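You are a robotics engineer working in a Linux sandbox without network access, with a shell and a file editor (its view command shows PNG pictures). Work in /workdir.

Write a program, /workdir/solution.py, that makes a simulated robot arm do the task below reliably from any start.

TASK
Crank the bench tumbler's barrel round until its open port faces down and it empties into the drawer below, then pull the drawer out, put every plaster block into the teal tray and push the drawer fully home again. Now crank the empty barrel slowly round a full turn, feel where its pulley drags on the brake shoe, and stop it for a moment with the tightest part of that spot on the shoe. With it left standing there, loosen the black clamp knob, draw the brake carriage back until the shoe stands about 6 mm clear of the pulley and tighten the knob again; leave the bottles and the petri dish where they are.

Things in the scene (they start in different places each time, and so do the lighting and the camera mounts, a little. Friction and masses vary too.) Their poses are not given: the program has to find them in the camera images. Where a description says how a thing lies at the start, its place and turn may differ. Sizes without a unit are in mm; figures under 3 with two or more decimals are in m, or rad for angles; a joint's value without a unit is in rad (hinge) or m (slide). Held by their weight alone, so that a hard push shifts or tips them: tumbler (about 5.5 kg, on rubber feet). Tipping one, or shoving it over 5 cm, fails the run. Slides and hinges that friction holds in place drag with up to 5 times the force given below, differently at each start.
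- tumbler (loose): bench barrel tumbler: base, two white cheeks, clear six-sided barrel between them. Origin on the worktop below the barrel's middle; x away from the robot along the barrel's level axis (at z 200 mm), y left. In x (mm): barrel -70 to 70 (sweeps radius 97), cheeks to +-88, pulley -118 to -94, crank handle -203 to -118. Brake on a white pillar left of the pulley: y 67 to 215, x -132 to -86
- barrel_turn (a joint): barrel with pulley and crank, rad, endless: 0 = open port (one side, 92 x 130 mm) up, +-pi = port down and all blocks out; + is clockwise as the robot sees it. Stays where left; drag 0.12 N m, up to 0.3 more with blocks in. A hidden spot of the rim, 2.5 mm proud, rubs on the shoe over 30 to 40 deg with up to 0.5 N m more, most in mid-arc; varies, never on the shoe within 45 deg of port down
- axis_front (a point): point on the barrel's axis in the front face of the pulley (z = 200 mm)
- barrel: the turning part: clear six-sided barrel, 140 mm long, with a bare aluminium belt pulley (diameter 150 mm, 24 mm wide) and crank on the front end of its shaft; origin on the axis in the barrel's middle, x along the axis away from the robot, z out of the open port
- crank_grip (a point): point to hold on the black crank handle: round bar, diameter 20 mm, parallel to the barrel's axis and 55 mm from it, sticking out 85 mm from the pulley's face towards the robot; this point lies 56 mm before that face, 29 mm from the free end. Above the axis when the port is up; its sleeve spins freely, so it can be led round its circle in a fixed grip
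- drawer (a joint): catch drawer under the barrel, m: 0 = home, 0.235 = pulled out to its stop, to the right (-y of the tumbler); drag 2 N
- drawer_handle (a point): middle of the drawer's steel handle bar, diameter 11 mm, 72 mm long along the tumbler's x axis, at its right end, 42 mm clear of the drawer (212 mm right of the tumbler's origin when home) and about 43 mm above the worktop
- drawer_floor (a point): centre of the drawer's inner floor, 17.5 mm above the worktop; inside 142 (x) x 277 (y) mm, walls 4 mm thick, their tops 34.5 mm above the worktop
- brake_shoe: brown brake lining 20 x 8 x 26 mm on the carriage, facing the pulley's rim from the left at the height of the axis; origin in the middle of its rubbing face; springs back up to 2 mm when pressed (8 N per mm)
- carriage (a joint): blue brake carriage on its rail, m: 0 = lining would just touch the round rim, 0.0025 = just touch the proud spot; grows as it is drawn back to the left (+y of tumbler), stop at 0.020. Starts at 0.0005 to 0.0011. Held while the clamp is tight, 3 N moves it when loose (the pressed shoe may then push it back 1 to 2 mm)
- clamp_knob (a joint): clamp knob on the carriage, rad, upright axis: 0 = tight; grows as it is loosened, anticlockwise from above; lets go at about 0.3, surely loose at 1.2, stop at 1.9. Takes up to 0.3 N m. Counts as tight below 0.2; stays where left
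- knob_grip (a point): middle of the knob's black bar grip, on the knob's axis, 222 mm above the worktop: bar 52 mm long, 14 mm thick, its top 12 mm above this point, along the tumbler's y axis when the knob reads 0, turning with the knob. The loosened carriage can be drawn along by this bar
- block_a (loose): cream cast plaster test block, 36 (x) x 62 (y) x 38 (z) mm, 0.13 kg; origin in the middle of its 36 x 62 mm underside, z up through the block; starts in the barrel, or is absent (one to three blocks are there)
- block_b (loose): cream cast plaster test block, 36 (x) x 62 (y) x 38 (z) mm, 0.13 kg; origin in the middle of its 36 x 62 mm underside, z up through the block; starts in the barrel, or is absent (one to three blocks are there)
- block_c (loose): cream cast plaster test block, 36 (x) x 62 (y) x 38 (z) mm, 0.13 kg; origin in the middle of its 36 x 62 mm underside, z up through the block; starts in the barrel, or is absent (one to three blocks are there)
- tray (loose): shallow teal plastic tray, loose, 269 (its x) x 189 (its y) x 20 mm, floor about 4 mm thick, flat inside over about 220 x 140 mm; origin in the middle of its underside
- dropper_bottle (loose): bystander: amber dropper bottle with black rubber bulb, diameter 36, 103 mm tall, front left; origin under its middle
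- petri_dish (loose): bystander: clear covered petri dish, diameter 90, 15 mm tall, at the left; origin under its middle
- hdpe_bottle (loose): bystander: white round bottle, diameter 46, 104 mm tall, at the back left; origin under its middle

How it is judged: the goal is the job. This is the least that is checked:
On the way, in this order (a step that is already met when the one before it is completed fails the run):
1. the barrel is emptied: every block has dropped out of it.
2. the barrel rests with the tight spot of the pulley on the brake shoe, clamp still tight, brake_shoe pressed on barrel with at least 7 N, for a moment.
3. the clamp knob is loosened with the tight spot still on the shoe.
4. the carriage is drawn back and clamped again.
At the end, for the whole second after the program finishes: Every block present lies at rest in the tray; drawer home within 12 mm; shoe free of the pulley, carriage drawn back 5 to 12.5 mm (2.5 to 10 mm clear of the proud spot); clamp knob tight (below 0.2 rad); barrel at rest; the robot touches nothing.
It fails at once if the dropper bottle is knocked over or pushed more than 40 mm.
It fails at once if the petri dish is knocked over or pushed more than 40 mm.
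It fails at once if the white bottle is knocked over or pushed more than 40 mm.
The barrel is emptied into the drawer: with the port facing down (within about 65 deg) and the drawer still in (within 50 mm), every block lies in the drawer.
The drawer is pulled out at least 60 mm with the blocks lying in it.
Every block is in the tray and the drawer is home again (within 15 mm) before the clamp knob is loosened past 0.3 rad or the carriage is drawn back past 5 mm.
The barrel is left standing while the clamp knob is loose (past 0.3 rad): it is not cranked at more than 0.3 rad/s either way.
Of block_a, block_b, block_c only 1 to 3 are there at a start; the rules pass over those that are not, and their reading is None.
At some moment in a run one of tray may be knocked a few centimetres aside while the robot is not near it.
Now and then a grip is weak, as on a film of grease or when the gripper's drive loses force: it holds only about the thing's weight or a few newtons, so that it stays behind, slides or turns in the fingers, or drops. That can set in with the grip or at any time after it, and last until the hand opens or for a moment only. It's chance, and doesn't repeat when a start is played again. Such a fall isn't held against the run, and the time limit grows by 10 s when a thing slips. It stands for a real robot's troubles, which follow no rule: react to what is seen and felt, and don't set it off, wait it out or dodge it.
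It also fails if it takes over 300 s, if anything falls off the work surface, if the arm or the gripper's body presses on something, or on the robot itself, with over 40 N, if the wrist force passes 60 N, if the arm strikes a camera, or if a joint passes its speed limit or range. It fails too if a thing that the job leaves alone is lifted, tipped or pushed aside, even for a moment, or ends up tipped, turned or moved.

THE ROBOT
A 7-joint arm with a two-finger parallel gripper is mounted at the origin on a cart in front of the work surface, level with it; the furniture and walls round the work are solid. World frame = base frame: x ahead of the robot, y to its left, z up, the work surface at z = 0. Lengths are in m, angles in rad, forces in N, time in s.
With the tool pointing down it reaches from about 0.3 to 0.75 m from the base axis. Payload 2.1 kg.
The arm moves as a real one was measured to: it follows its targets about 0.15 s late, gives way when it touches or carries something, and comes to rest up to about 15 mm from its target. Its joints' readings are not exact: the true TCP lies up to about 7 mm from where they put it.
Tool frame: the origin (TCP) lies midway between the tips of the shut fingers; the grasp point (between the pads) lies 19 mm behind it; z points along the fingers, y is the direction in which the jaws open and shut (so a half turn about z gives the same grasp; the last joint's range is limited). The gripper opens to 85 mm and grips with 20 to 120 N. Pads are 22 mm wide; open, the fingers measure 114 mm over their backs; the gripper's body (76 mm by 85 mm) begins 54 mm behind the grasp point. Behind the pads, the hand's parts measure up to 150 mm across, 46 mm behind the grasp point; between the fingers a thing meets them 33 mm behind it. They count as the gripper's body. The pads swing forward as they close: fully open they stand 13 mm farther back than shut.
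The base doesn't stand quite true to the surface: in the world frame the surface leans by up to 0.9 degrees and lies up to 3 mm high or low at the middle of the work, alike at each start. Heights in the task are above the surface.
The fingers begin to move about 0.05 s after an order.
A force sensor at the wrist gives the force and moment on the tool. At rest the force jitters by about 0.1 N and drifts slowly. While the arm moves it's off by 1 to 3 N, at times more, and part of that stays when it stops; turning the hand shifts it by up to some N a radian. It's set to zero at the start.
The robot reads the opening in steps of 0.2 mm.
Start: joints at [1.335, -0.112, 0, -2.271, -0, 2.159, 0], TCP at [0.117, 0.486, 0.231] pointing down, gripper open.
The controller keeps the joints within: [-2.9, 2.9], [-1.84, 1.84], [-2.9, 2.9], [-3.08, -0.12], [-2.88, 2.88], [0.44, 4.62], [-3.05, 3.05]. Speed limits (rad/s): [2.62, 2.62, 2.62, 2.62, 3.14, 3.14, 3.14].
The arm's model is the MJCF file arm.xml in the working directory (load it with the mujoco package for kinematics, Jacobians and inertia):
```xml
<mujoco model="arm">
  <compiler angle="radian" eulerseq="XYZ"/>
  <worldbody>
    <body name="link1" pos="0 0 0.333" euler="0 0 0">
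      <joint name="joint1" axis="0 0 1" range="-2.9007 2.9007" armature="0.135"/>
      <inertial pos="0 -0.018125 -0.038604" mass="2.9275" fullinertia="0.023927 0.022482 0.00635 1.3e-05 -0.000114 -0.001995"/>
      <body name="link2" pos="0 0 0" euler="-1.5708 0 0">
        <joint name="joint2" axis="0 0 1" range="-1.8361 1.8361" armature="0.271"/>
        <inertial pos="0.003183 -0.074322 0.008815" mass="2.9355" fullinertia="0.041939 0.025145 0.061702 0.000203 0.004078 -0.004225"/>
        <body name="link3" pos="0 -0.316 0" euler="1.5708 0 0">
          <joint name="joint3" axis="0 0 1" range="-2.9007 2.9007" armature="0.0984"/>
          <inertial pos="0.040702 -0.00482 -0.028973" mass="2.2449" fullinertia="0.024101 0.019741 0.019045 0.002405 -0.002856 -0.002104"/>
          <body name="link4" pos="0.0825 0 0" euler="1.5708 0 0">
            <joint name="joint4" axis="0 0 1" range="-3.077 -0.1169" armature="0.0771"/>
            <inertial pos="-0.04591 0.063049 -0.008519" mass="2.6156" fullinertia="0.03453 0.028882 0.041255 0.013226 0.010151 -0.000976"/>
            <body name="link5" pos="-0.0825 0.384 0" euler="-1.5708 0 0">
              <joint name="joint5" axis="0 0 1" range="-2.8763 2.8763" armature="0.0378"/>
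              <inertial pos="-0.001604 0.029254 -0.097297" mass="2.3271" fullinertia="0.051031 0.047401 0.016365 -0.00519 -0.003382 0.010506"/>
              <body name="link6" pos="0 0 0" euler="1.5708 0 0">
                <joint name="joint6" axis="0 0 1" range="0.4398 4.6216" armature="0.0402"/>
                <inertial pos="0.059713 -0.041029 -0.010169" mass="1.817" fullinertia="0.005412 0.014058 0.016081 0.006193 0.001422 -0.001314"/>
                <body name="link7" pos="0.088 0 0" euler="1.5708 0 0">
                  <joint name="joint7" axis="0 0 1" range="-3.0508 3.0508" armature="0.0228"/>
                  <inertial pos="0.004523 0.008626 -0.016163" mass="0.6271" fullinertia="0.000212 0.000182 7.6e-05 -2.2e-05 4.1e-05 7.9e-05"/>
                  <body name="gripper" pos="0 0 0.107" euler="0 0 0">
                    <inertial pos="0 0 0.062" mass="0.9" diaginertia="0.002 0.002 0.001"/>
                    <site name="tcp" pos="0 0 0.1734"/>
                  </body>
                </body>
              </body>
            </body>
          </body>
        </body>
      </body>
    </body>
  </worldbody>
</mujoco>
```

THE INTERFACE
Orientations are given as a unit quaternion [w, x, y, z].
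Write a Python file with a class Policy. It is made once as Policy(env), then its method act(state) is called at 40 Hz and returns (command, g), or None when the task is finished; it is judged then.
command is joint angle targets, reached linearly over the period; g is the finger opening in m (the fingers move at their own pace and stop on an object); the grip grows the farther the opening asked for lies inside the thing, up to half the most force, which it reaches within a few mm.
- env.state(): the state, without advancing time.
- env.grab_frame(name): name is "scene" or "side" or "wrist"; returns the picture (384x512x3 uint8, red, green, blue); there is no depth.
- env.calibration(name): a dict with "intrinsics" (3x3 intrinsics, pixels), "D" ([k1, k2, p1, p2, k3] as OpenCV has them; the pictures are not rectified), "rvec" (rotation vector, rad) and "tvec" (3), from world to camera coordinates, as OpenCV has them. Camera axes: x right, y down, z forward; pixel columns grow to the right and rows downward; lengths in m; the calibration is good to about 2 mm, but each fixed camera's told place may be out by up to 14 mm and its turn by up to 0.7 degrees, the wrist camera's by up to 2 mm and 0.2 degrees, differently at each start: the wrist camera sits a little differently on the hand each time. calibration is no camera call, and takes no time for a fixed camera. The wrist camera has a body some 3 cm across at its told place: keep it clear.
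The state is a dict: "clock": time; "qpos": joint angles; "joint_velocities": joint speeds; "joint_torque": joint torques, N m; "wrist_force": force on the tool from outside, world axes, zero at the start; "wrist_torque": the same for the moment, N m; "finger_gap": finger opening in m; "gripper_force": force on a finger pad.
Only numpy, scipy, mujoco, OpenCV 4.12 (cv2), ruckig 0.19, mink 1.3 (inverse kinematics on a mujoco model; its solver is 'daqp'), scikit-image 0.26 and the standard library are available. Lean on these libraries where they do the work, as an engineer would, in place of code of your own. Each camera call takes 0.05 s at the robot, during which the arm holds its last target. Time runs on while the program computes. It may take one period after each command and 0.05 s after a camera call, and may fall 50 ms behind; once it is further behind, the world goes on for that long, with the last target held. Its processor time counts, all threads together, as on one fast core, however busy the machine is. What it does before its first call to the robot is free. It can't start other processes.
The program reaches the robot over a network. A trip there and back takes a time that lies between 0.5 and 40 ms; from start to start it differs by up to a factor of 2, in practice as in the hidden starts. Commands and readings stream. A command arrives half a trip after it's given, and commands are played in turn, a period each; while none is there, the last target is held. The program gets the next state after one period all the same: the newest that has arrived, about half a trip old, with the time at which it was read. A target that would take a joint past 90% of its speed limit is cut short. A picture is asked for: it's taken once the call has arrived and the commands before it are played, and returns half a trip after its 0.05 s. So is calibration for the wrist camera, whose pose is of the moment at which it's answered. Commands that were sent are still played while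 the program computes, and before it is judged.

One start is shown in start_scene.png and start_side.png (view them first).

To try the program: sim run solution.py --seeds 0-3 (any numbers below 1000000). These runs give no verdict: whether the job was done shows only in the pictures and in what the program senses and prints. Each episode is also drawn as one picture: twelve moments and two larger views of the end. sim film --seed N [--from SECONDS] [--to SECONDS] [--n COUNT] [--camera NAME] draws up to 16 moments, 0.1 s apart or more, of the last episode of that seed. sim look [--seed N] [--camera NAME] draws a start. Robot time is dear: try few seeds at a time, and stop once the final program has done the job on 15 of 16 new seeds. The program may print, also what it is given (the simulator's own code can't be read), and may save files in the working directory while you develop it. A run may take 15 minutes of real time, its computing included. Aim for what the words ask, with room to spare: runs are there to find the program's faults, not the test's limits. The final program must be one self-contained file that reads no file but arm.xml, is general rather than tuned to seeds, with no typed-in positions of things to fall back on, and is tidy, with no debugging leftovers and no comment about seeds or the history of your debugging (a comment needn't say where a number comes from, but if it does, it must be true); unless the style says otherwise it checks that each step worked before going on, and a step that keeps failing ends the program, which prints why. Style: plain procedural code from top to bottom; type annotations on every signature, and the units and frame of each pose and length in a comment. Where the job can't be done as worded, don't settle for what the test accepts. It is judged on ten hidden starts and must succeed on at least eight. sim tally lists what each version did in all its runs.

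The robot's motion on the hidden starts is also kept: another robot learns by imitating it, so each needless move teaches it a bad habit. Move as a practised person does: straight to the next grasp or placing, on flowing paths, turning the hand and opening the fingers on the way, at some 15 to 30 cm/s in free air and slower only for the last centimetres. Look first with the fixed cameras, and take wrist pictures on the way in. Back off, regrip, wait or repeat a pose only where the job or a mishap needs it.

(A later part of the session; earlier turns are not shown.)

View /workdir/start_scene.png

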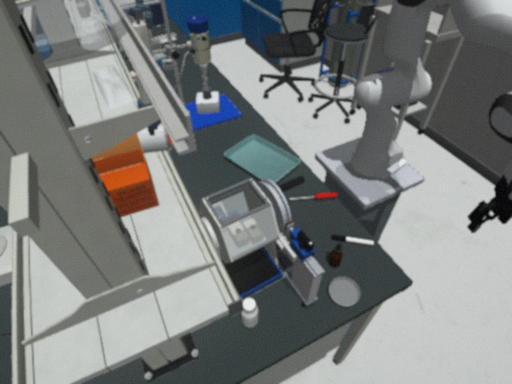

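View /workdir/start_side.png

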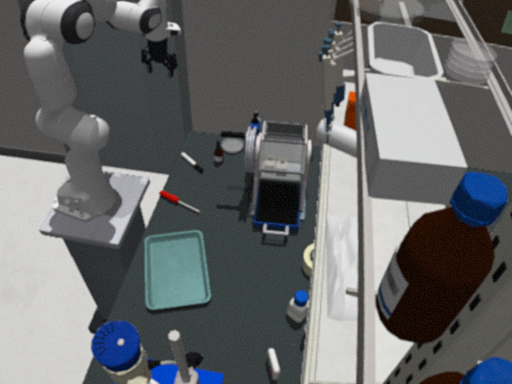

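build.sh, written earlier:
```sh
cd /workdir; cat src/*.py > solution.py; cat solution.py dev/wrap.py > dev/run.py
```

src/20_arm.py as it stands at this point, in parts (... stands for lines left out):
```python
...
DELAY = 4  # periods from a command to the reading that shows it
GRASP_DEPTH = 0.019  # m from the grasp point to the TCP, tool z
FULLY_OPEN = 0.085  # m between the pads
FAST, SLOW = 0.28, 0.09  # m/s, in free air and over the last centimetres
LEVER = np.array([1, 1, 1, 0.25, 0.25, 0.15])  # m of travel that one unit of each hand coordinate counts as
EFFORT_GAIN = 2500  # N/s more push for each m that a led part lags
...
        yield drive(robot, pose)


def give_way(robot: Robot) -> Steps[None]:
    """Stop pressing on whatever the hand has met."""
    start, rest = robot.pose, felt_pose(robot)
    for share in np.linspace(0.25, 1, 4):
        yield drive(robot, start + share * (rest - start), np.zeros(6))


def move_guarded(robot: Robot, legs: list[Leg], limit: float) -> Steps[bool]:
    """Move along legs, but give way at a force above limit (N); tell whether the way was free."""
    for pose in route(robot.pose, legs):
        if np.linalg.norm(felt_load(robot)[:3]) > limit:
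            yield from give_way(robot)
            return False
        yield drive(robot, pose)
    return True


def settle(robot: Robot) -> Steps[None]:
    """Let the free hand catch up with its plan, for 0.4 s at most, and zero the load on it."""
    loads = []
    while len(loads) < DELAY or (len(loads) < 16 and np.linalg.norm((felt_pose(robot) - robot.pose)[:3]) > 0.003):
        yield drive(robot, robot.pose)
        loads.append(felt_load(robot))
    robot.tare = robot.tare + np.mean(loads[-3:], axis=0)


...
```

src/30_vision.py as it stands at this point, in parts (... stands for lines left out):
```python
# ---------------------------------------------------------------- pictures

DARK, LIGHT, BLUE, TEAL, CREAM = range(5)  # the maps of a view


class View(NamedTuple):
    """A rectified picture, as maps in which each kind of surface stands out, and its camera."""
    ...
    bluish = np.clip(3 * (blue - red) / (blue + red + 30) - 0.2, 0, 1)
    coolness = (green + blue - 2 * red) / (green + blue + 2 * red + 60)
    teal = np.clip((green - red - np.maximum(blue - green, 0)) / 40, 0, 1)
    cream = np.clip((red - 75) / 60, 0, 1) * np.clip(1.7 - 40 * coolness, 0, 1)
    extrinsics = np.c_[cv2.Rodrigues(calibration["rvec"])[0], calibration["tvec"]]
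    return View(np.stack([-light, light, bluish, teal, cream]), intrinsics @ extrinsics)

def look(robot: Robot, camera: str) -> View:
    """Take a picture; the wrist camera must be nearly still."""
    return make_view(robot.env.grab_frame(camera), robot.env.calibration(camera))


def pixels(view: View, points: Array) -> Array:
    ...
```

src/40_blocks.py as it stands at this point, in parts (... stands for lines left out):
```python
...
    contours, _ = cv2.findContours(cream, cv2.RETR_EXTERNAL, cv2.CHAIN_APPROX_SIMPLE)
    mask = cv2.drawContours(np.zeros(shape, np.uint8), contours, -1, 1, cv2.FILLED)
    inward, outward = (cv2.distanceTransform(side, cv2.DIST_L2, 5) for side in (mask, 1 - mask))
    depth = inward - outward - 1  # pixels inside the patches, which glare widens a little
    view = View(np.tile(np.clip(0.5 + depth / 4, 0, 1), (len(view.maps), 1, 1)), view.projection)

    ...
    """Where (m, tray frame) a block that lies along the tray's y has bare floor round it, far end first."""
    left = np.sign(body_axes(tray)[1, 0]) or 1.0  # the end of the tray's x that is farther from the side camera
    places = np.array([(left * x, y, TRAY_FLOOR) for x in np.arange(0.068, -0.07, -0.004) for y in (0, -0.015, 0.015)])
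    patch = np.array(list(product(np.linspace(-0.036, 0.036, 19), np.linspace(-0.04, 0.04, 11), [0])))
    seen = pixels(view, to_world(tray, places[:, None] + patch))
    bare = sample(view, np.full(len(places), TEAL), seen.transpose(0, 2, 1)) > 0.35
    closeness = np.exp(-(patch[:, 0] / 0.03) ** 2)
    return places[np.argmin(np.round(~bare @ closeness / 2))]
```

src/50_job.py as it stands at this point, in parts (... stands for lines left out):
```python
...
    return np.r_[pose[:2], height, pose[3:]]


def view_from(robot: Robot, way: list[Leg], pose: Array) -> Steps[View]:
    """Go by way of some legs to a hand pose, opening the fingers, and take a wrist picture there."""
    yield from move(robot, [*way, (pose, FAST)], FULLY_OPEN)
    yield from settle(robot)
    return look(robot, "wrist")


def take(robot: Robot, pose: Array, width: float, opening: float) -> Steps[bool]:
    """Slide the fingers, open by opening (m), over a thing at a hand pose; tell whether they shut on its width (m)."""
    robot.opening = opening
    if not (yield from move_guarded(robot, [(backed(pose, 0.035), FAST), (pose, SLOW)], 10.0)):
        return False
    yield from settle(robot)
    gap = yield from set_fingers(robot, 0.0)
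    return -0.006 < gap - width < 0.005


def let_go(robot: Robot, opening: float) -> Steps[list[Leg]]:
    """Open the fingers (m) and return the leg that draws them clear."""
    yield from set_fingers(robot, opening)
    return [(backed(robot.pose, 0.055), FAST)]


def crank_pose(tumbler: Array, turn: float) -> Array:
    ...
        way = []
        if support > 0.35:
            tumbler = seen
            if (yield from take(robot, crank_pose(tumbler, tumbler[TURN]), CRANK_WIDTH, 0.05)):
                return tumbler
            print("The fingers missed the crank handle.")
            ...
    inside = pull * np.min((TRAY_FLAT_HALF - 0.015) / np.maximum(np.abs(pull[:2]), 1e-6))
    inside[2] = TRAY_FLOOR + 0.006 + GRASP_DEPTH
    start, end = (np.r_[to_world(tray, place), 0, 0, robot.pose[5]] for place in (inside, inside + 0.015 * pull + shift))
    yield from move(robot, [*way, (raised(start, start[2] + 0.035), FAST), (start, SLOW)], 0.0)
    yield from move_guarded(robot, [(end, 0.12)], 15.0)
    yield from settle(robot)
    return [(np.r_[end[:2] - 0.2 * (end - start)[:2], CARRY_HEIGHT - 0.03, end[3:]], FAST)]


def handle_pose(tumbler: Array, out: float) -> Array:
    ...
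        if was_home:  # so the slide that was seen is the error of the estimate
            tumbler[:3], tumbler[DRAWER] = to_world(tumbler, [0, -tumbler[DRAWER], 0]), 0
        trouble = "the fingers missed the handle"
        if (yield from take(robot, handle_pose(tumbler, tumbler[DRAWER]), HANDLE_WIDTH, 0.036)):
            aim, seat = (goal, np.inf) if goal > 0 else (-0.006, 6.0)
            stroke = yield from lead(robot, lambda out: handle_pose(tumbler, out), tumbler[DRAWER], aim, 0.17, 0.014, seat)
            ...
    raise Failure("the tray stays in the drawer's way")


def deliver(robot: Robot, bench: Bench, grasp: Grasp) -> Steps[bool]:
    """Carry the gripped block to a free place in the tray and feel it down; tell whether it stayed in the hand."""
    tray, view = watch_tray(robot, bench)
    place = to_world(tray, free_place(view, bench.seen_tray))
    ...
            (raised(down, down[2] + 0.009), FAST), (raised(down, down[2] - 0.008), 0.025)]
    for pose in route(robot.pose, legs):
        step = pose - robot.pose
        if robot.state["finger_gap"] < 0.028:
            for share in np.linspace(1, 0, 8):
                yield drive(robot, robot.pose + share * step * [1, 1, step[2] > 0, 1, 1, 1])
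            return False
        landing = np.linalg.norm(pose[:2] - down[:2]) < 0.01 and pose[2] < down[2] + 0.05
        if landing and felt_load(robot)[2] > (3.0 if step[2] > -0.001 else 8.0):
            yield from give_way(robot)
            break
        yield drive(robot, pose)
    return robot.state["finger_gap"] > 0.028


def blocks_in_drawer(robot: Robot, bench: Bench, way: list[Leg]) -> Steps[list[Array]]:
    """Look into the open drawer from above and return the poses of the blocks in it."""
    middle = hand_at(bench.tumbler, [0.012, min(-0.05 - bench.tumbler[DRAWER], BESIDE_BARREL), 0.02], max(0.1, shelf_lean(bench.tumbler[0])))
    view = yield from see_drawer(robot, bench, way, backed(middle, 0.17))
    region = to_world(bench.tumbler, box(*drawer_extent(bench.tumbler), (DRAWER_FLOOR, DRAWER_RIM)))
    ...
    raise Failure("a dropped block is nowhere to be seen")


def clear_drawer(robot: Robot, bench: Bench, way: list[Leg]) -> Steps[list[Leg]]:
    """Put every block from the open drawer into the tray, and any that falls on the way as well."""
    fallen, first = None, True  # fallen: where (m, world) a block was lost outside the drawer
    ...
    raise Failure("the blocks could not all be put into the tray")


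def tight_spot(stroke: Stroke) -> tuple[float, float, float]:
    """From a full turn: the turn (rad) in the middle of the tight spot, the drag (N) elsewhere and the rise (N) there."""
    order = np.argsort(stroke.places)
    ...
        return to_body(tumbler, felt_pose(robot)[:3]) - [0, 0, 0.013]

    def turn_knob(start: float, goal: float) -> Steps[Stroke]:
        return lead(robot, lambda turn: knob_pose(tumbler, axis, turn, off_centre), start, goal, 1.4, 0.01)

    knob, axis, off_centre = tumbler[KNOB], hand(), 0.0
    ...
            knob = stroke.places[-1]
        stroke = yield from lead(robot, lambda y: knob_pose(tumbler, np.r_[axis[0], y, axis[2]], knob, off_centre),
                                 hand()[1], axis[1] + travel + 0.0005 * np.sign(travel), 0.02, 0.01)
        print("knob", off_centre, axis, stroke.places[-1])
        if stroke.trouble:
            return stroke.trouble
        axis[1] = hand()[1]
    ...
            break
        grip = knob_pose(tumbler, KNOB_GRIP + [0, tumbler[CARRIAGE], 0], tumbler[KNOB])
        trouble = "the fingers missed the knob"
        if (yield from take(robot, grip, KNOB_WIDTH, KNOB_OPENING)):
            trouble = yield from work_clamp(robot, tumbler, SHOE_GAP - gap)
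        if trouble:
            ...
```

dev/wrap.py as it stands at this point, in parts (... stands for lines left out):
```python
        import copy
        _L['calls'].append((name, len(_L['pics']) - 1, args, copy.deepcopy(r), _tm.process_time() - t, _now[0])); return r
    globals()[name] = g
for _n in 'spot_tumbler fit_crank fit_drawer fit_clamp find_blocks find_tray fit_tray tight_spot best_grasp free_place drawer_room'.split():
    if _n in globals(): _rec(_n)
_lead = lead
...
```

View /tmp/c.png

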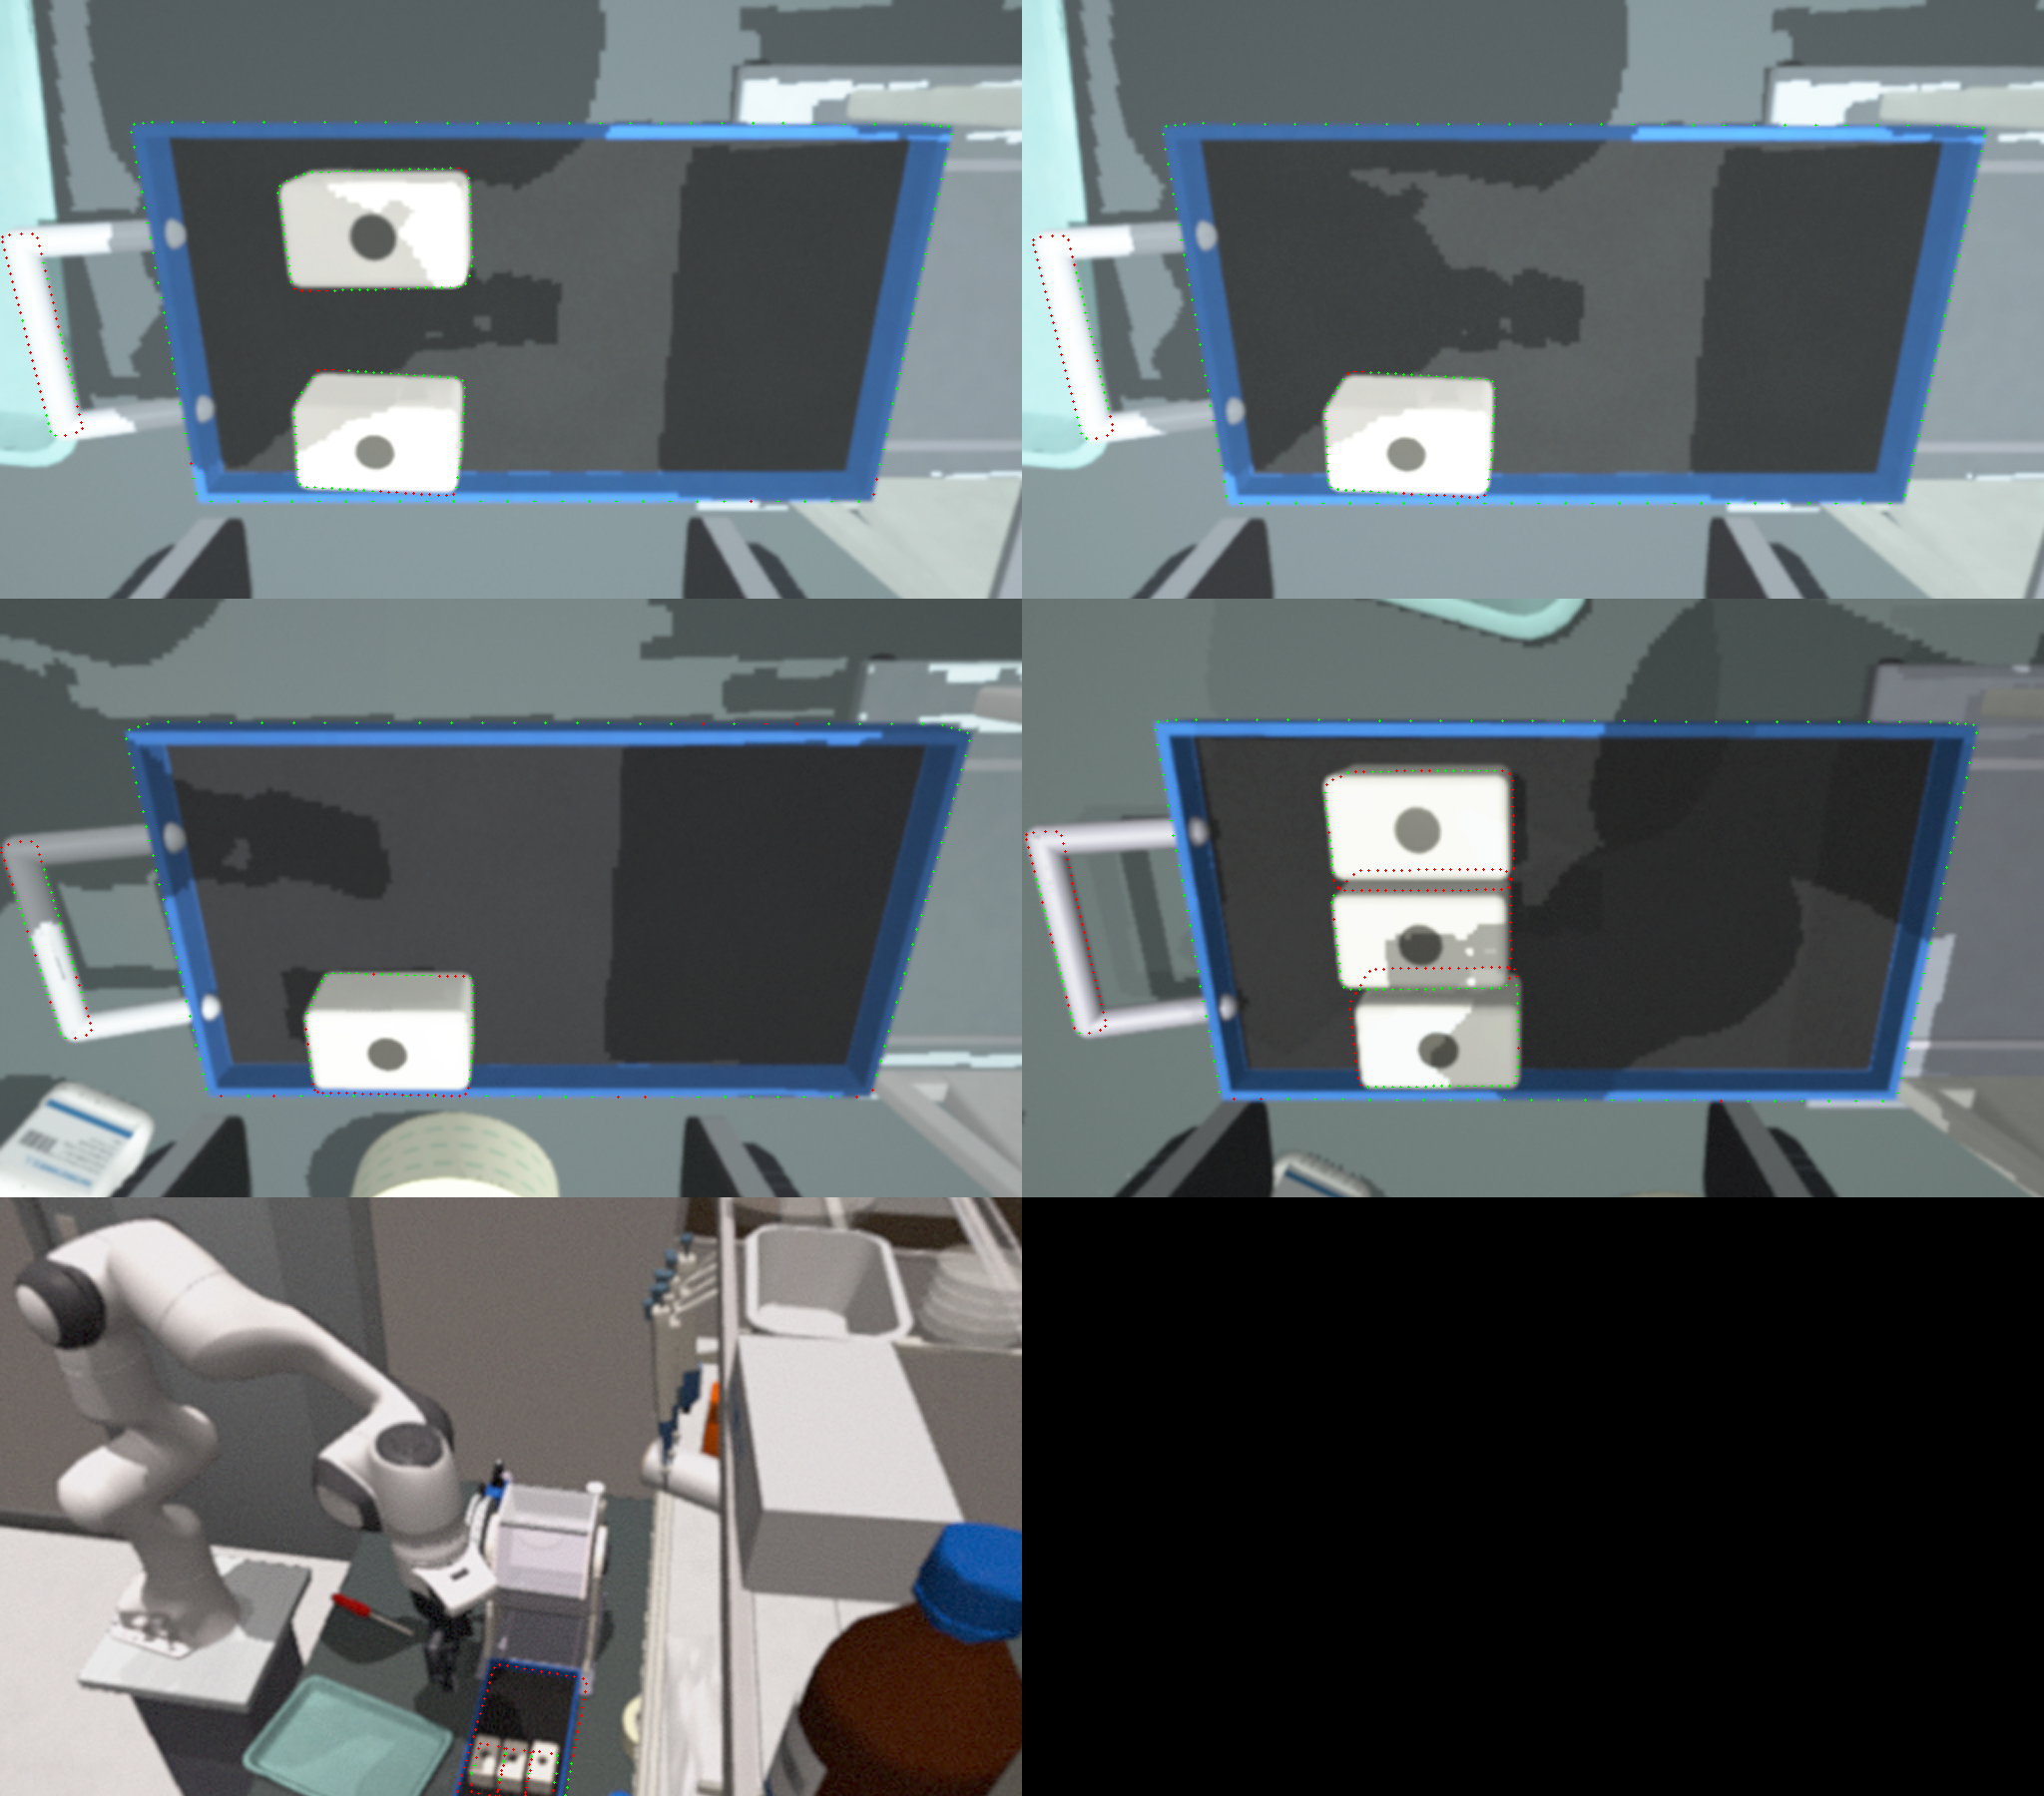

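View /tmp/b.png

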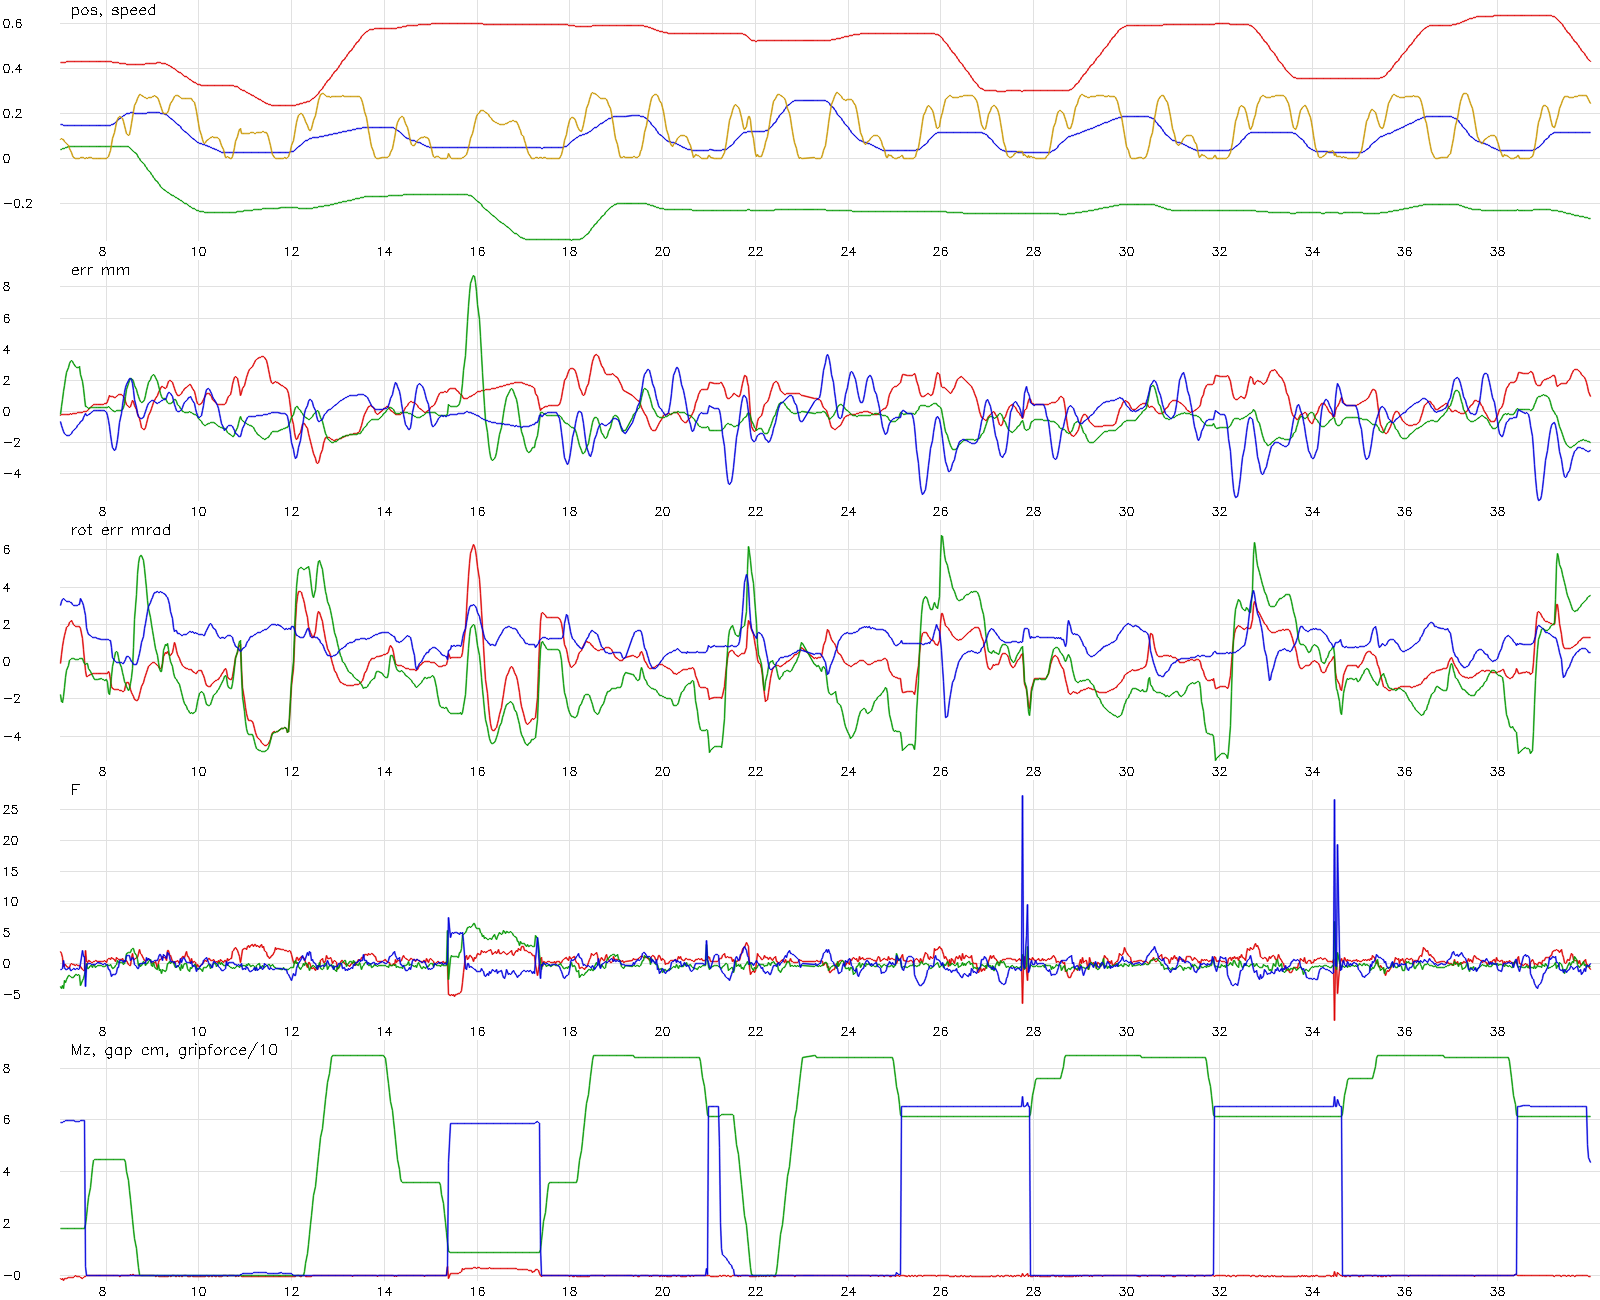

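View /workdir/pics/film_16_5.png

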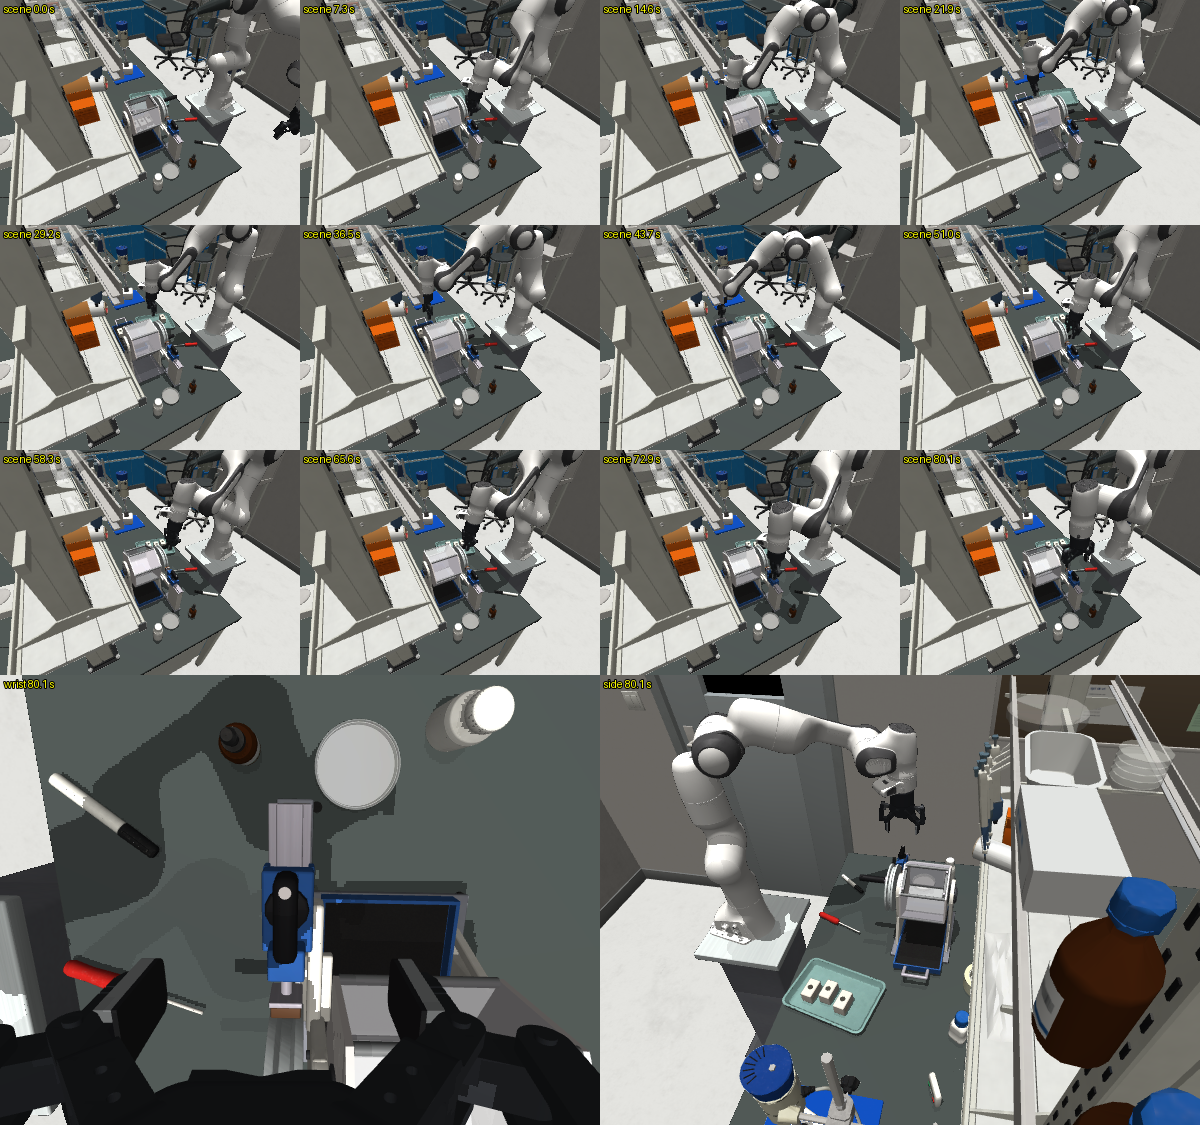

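```bash
cd /workdir; python - <<'E'
p='src/20_arm.py'; s=open(p).read()
a=s.index('def move('); b=s.index('def settle')
s=s[:a]+'''def give_way(robot: Robot) -> Steps[None]:
    """Stop pressing on whatever the hand has met."""
    start, rest = robot.pose, felt_pose(robot)
    for share in np.linspace(0.25, 1, 4):
        yield drive(robot, start + share * (rest - start), np.zeros(6))


def move(robot: Robot, legs: list[Leg], opening: float | None = None, limit: float = 20.0) -> Steps[bool]:
    """Flow along legs, but give way at a force above limit (N); tell whether the way was free.

    The fingers go to opening (m) once the first 5 cm are behind them.
    """
    start = robot.pose
    for pose in route(start, legs):
        if np.linalg.norm(felt_load(robot)[:3]) > limit:
            yield from give_way(robot)
            return False
        if opening is not None and np.linalg.norm(pose[:3] - start[:3]) > 0.05:
            robot.opening = opening
        yield drive(robot, pose)
    return True


'''+s[b:]
s=s.replace("FAST, SLOW = 0.28, 0.09","FAST, SLOW = 0.28, 0.1")
open(p,'w').write(s)

p='src/30_vision.py'; s=open(p).read()
s=s.replace('''    return make_view(robot.env.grab_frame(camera), robot.env.calibration(camera))
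''','''    picture, calibration = robot.env.grab_frame(camera), robot.env.calibration(camera)
    return make_view(picture, calibration | {"tvec": calibration["tvec"] + WRIST_SHIFT * (camera == "wrist")})
''')
s=s.replace("# the maps of a view\n","# the maps of a view\nWRIST_SHIFT = np.array([0, 0.003, 0])  # m, camera frame: mean error of the wrist calibration, measured by touch\n")
s=s.replace("np.clip((red - 75) / 60, 0, 1)","np.clip((red - 75) / 40, 0, 1)")
open(p,'w').write(s)

p='src/40_blocks.py'; s=open(p).read()
s=s.replace("depth = inward - outward - 1  # pixels inside the patches, which glare widens a little","depth = inward - outward  # pixels inside the patches")
s=s.replace("np.linspace(-0.036, 0.036, 19)","np.linspace(-0.042, 0.042, 22)").replace("/ 0.03) ** 2","/ 0.035) ** 2")
open(p,'w').write(s)

p='src/50_job.py'; s=open(p).read()
a=s.index('def view_from'); b=s.index('def let_go')
s=s[:a]+'''def view_from(robot: Robot, way: list[Leg], pose: Array) -> Steps[View]:
    """Go by way of some legs to a hand pose, opening the fingers, and take a wrist picture there."""
    if not (yield from move(robot, [*way, (pose, FAST)], FULLY_OPEN)):
        yield from move(robot, [(backed(robot.pose, 0.06), SLOW)], limit=40.0)
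        if not (yield from move(robot, [(pose, FAST)], FULLY_OPEN)):
            raise Failure("something is in the hand's way")
    yield from settle(robot)
    return look(robot, "wrist")


def take(robot: Robot, way: list[Leg], pose: Array, width: float, opening: float) -> Steps[bool]:
    """Slide the fingers, open by opening (m), over a thing at a hand pose; tell whether they shut on its width (m)."""
    if not way:
        robot.opening = opening
    if not (yield from move(robot, [*way, (backed(pose, 0.06 if way else 0.035), FAST), (pose, SLOW)], opening, 10.0)):
        return False
    yield from settle(robot)
    gap = yield from set_fingers(robot, 0.0)
    return -0.006 < gap - width < 0.005


'''+s[b:]
s=s.replace("take(robot, crank_pose","take(robot, [], crank_pose").replace("take(robot, handle_pose","take(robot, [], handle_pose").replace("take(robot, grip,","take(robot, [], grip,")
s=s.replace('''    yield from move(robot, [*way, (raised(start, start[2] + 0.035), FAST), (start, SLOW)], 0.0)
    yield from move_guarded(robot, [(end, 0.12)], 15.0)
    yield from settle(robot)
    return [(np.r_[end[:2] - 0.2 * (end - start)[:2], CARRY_HEIGHT - 0.03, end[3:]], FAST)]
''','''    yield from move(robot, [*way, (raised(start, start[2] + 0.035), FAST), (start, SLOW)], 0.0, 12.0)
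    yield from move(robot, [(robot.pose + end - start, 0.12)], limit=15.0)
    yield from settle(robot)
    return [(raised(robot.pose - 0.2 * (end - start), CARRY_HEIGHT - 0.03), FAST)]
''')
s=s.replace('''def deliver(robot: Robot, bench: Bench, grasp: Grasp) -> Steps[bool]:
    """Carry the gripped block to a free place in the tray and feel it down; tell whether it stayed in the hand."""''','''def deliver(robot: Robot, bench: Bench, grasp: Grasp) -> Steps[Array | None]:
    """Carry the gripped block to a free place in the tray and feel it down.

    If it is lost on the way, the result is where (m, world) the hand was then.
    """''')
s=s.replace('''        if robot.state["finger_gap"] < 0.028:
            for share in np.linspace(1, 0, 8):
                yield drive(robot, robot.pose + share * step * [1, 1, step[2] > 0, 1, 1, 1])
            return False
''','''        if robot.state["finger_gap"] < grasp.width - 0.01:
            lost_at, robot.opening = felt_pose(robot)[:3], robot.state["finger_gap"]
            for share in np.linspace(1, 0, 8):
                yield drive(robot, robot.pose + share * step * [1, 1, step[2] > 0, 1, 1, 1])
            return lost_at
''').replace('''    return robot.state["finger_gap"] > 0.028
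''','''    held = robot.state["finger_gap"] > grasp.width - 0.01 and robot.state["gripper_force"] > 0.3
    yield from set_fingers(robot, grasp.width + 0.014)
    return None if held else robot.pose[:3]
''')
s=s.replace("[0.012, min(","[0.022, min(")
a=s.index('def clear_drawer'); b=s.index('def tight_spot')
s=s[:a]+'''def blocks_within_reach(robot: Robot, bench: Bench, way: list[Leg]) -> Steps[list[Array]]:
    """The poses of the blocks in the drawer, which is pulled farther if one of them lies under the barrel."""
    blocks = yield from blocks_in_drawer(robot, bench, way)
    short = max((to_body(bench.tumbler, block[:3])[1] - BELOW_BARREL for block in blocks), default=0.0)
    if short > 0 and bench.tumbler[DRAWER] < DRAWER_STOP - 0.015:
        way = yield from open_drawer(robot, bench, [], min(bench.tumbler[DRAWER] + short + 0.02, DRAWER_STOP - 0.005))
        blocks = yield from blocks_in_drawer(robot, bench, way)
    return blocks


def clear_drawer(robot: Robot, bench: Bench, way: list[Leg]) -> Steps[list[Leg]]:
    """Put every block from the open drawer into the tray, and any that falls on the way as well."""
    blocks = yield from blocks_within_reach(robot, bench, way)
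    if not blocks:
        raise Failure("no block has come out into the drawer")
    way, strays, beside, mishaps = [], [], [], 0  # strays lie in neither drawer nor tray; beside: the blocks near them
    while strays or blocks:
        tray = bench.seen_tray + bench.bias
        others = fixtures(bench.tumbler, tray) + [Box(block, BLOCK_HALF) for block in beside]
        grasp = best_grasp(strays or blocks, others, bench.tumbler, tray)
        blocks = [block for block in blocks if block is not grasp.block]
        if (yield from take(robot, way, grasp.pose, grasp.width, grasp.opening)):
            lost_at = yield from deliver(robot, bench, grasp)
        else:
            lost_at = grasp.pose[:3]
            yield from set_fingers(robot, grasp.opening)
        way, strays, beside = [(raised(robot.pose, max(robot.pose[2], CARRY_HEIGHT - 0.02)), FAST)], [], []
        if lost_at is None:
            continue
        print("A block was missed or slipped out of the fingers.")
        mishaps += 1
        if mishaps > 2 * ATTEMPTS:
            raise Failure("the blocks could not all be put into the tray")
        if not in_drawer(lost_at, bench.tumbler) or lost_at[2] > grasp.pose[2] + 0.06:
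            for block in (yield from blocks_near(robot, bench, way, lost_at)):
                housed = in_drawer(block[:3], bench.tumbler) or in_tray(block, bench.seen_tray + bench.bias)
                (beside if housed else strays).append(block)
            way = []
        if not strays:
            blocks, way, beside = (yield from blocks_within_reach(robot, bench, way)), [], []
    return way


'''+s[b:]
s=s.replace('        print("knob", off_centre, axis, stroke.places[-1])\n','        print("knob", off_centre)\n').replace("start, goal, 1.4, 0.01)","start, goal, 1.4, 0.012)")
open(p,'w').write(s)
E
sed -i "s/ drawer_room'/ tray_shift'/" dev/wrap.py
cat > dev/faultA.py <<'E'

# drops: the fingers are opened for a moment at chosen points of the carry
_F = dict(n=0, until=-1, start=None, done=False)
def _fault(robot, st, r):
    t = st['clock']; held = st['gripper_force'] > 30 and st['finger_gap'] > .03
    if held and _F['start'] is None: _F['start'] = robot.pose[:3].copy(); _F['done'] = False; _F['n'] += 1
    if not held and r[1] > .03 and t > _F['until']: _F['start'] = None
    if held and not _F['done'] and _F['n'] in _DROPS and np.linalg.norm((robot.pose[:3] - _F['start'])[:2]) > _DROPS[_F['n']]:
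        _F['done'] = True; _F['until'] = t + .2; _F['gap'] = st['finger_gap']; print('INJECT drop', robot.pose[:3])
    return (r[0], _F['gap'] + .006) if t < _F['until'] else r
_DROPS = {1: .07, 3: .12, 4: .16}
E
cat > dev/faultB.py <<'E'

# slack grips on crank, drawer and knob: the fingers only cage the part until the hand next opens
_F = dict(n=0, on=False, t0=None, seen=set())
_lead2 = lead
def lead(robot, guide, start, goal, speed, *a, **k):
    kind = {1.3: 'empty', .6: 'feel', .17: 'drawer', 1.4: 'knob'}.get(speed)
    if kind and kind not in _F['seen']:
        _F['seen'].add(kind); _F['t0'] = _now[0] + {'empty': .9, 'feel': 1., 'drawer': .6, 'knob': .7}[kind]
        _F['gap'] = robot.state['finger_gap'] + {'empty': .0018, 'feel': .0018, 'drawer': .012, 'knob': .008}[kind]; print('INJECT', kind)
    return (yield from _lead2(robot, guide, start, goal, speed, *a, **k))
def _fault(robot, st, r):
    if r[1] > .01: _F['t0'] = None
    if _F['t0'] is not None and st['clock'] > _F['t0']:
        if st['gripper_force'] < .01 and _F['gap'] < .021 and _F.get('idle', 0) > 12: return r
        _F['idle'] = _F.get('idle', 0) + 1 if st['gripper_force'] < .01 else 0
        return r[0], _F['gap']
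    _F['idle'] = 0
    return r
E
cat >> dev/build.sh <<'E'
cat dev/run.py dev/faultA.py > dev/runA.py; cat dev/run.py dev/faultB.py > dev/runB.py
E
sh dev/build.sh; sim run dev/runA.py --seeds 3; sim run dev/runB.py --seeds 1
```

```text
seed 3: ran (82.52 s, 0.72 s of it while the program computed)
  peaks (forces smoothed over 0.04 s; joint_speed as a share of its limit): {'wrist_N': 19.19, 'joint_speed': 0.55}
  printed:
    log 19223
    [18.3] INJECT drop [ 0.5118 -0.1181  0.12  ]
    [18.9] A block was missed or slipped out of the fingers.
    [29.4] INJECT drop [ 0.5225 -0.1503  0.12  ]
    [30.0] A block was missed or slipped out of the fingers.
    [34.9] INJECT drop [ 0.3961 -0.2328  0.12  ]
    [35.4] A block was missed or slipped out of the fingers.
    [77.4] knob -0.0008029981735408693
    [80.8] Done: the shoe stands 5.4 mm clear and the knob reads -0.01 rad.
seed 3 drawn, picture: /workdir/pics/film_17_3.png
1 run
seed 1: stopped at 6.10 s: the arm or the gripper's body pressed on something with over 40 N (gripper body on crank_sleeve_c0) (6.1 s, 0.07 s of it while the program computed)
  peaks (forces smoothed over 0.04 s; joint_speed as a share of its limit): {'wrist_N': 13.64, 'joint_speed': 0.23}
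  printed:
    log 46167
    [4.1] INJECT empty
seed 1 drawn, picture: /workdir/pics/film_18_1.png
1 run
```

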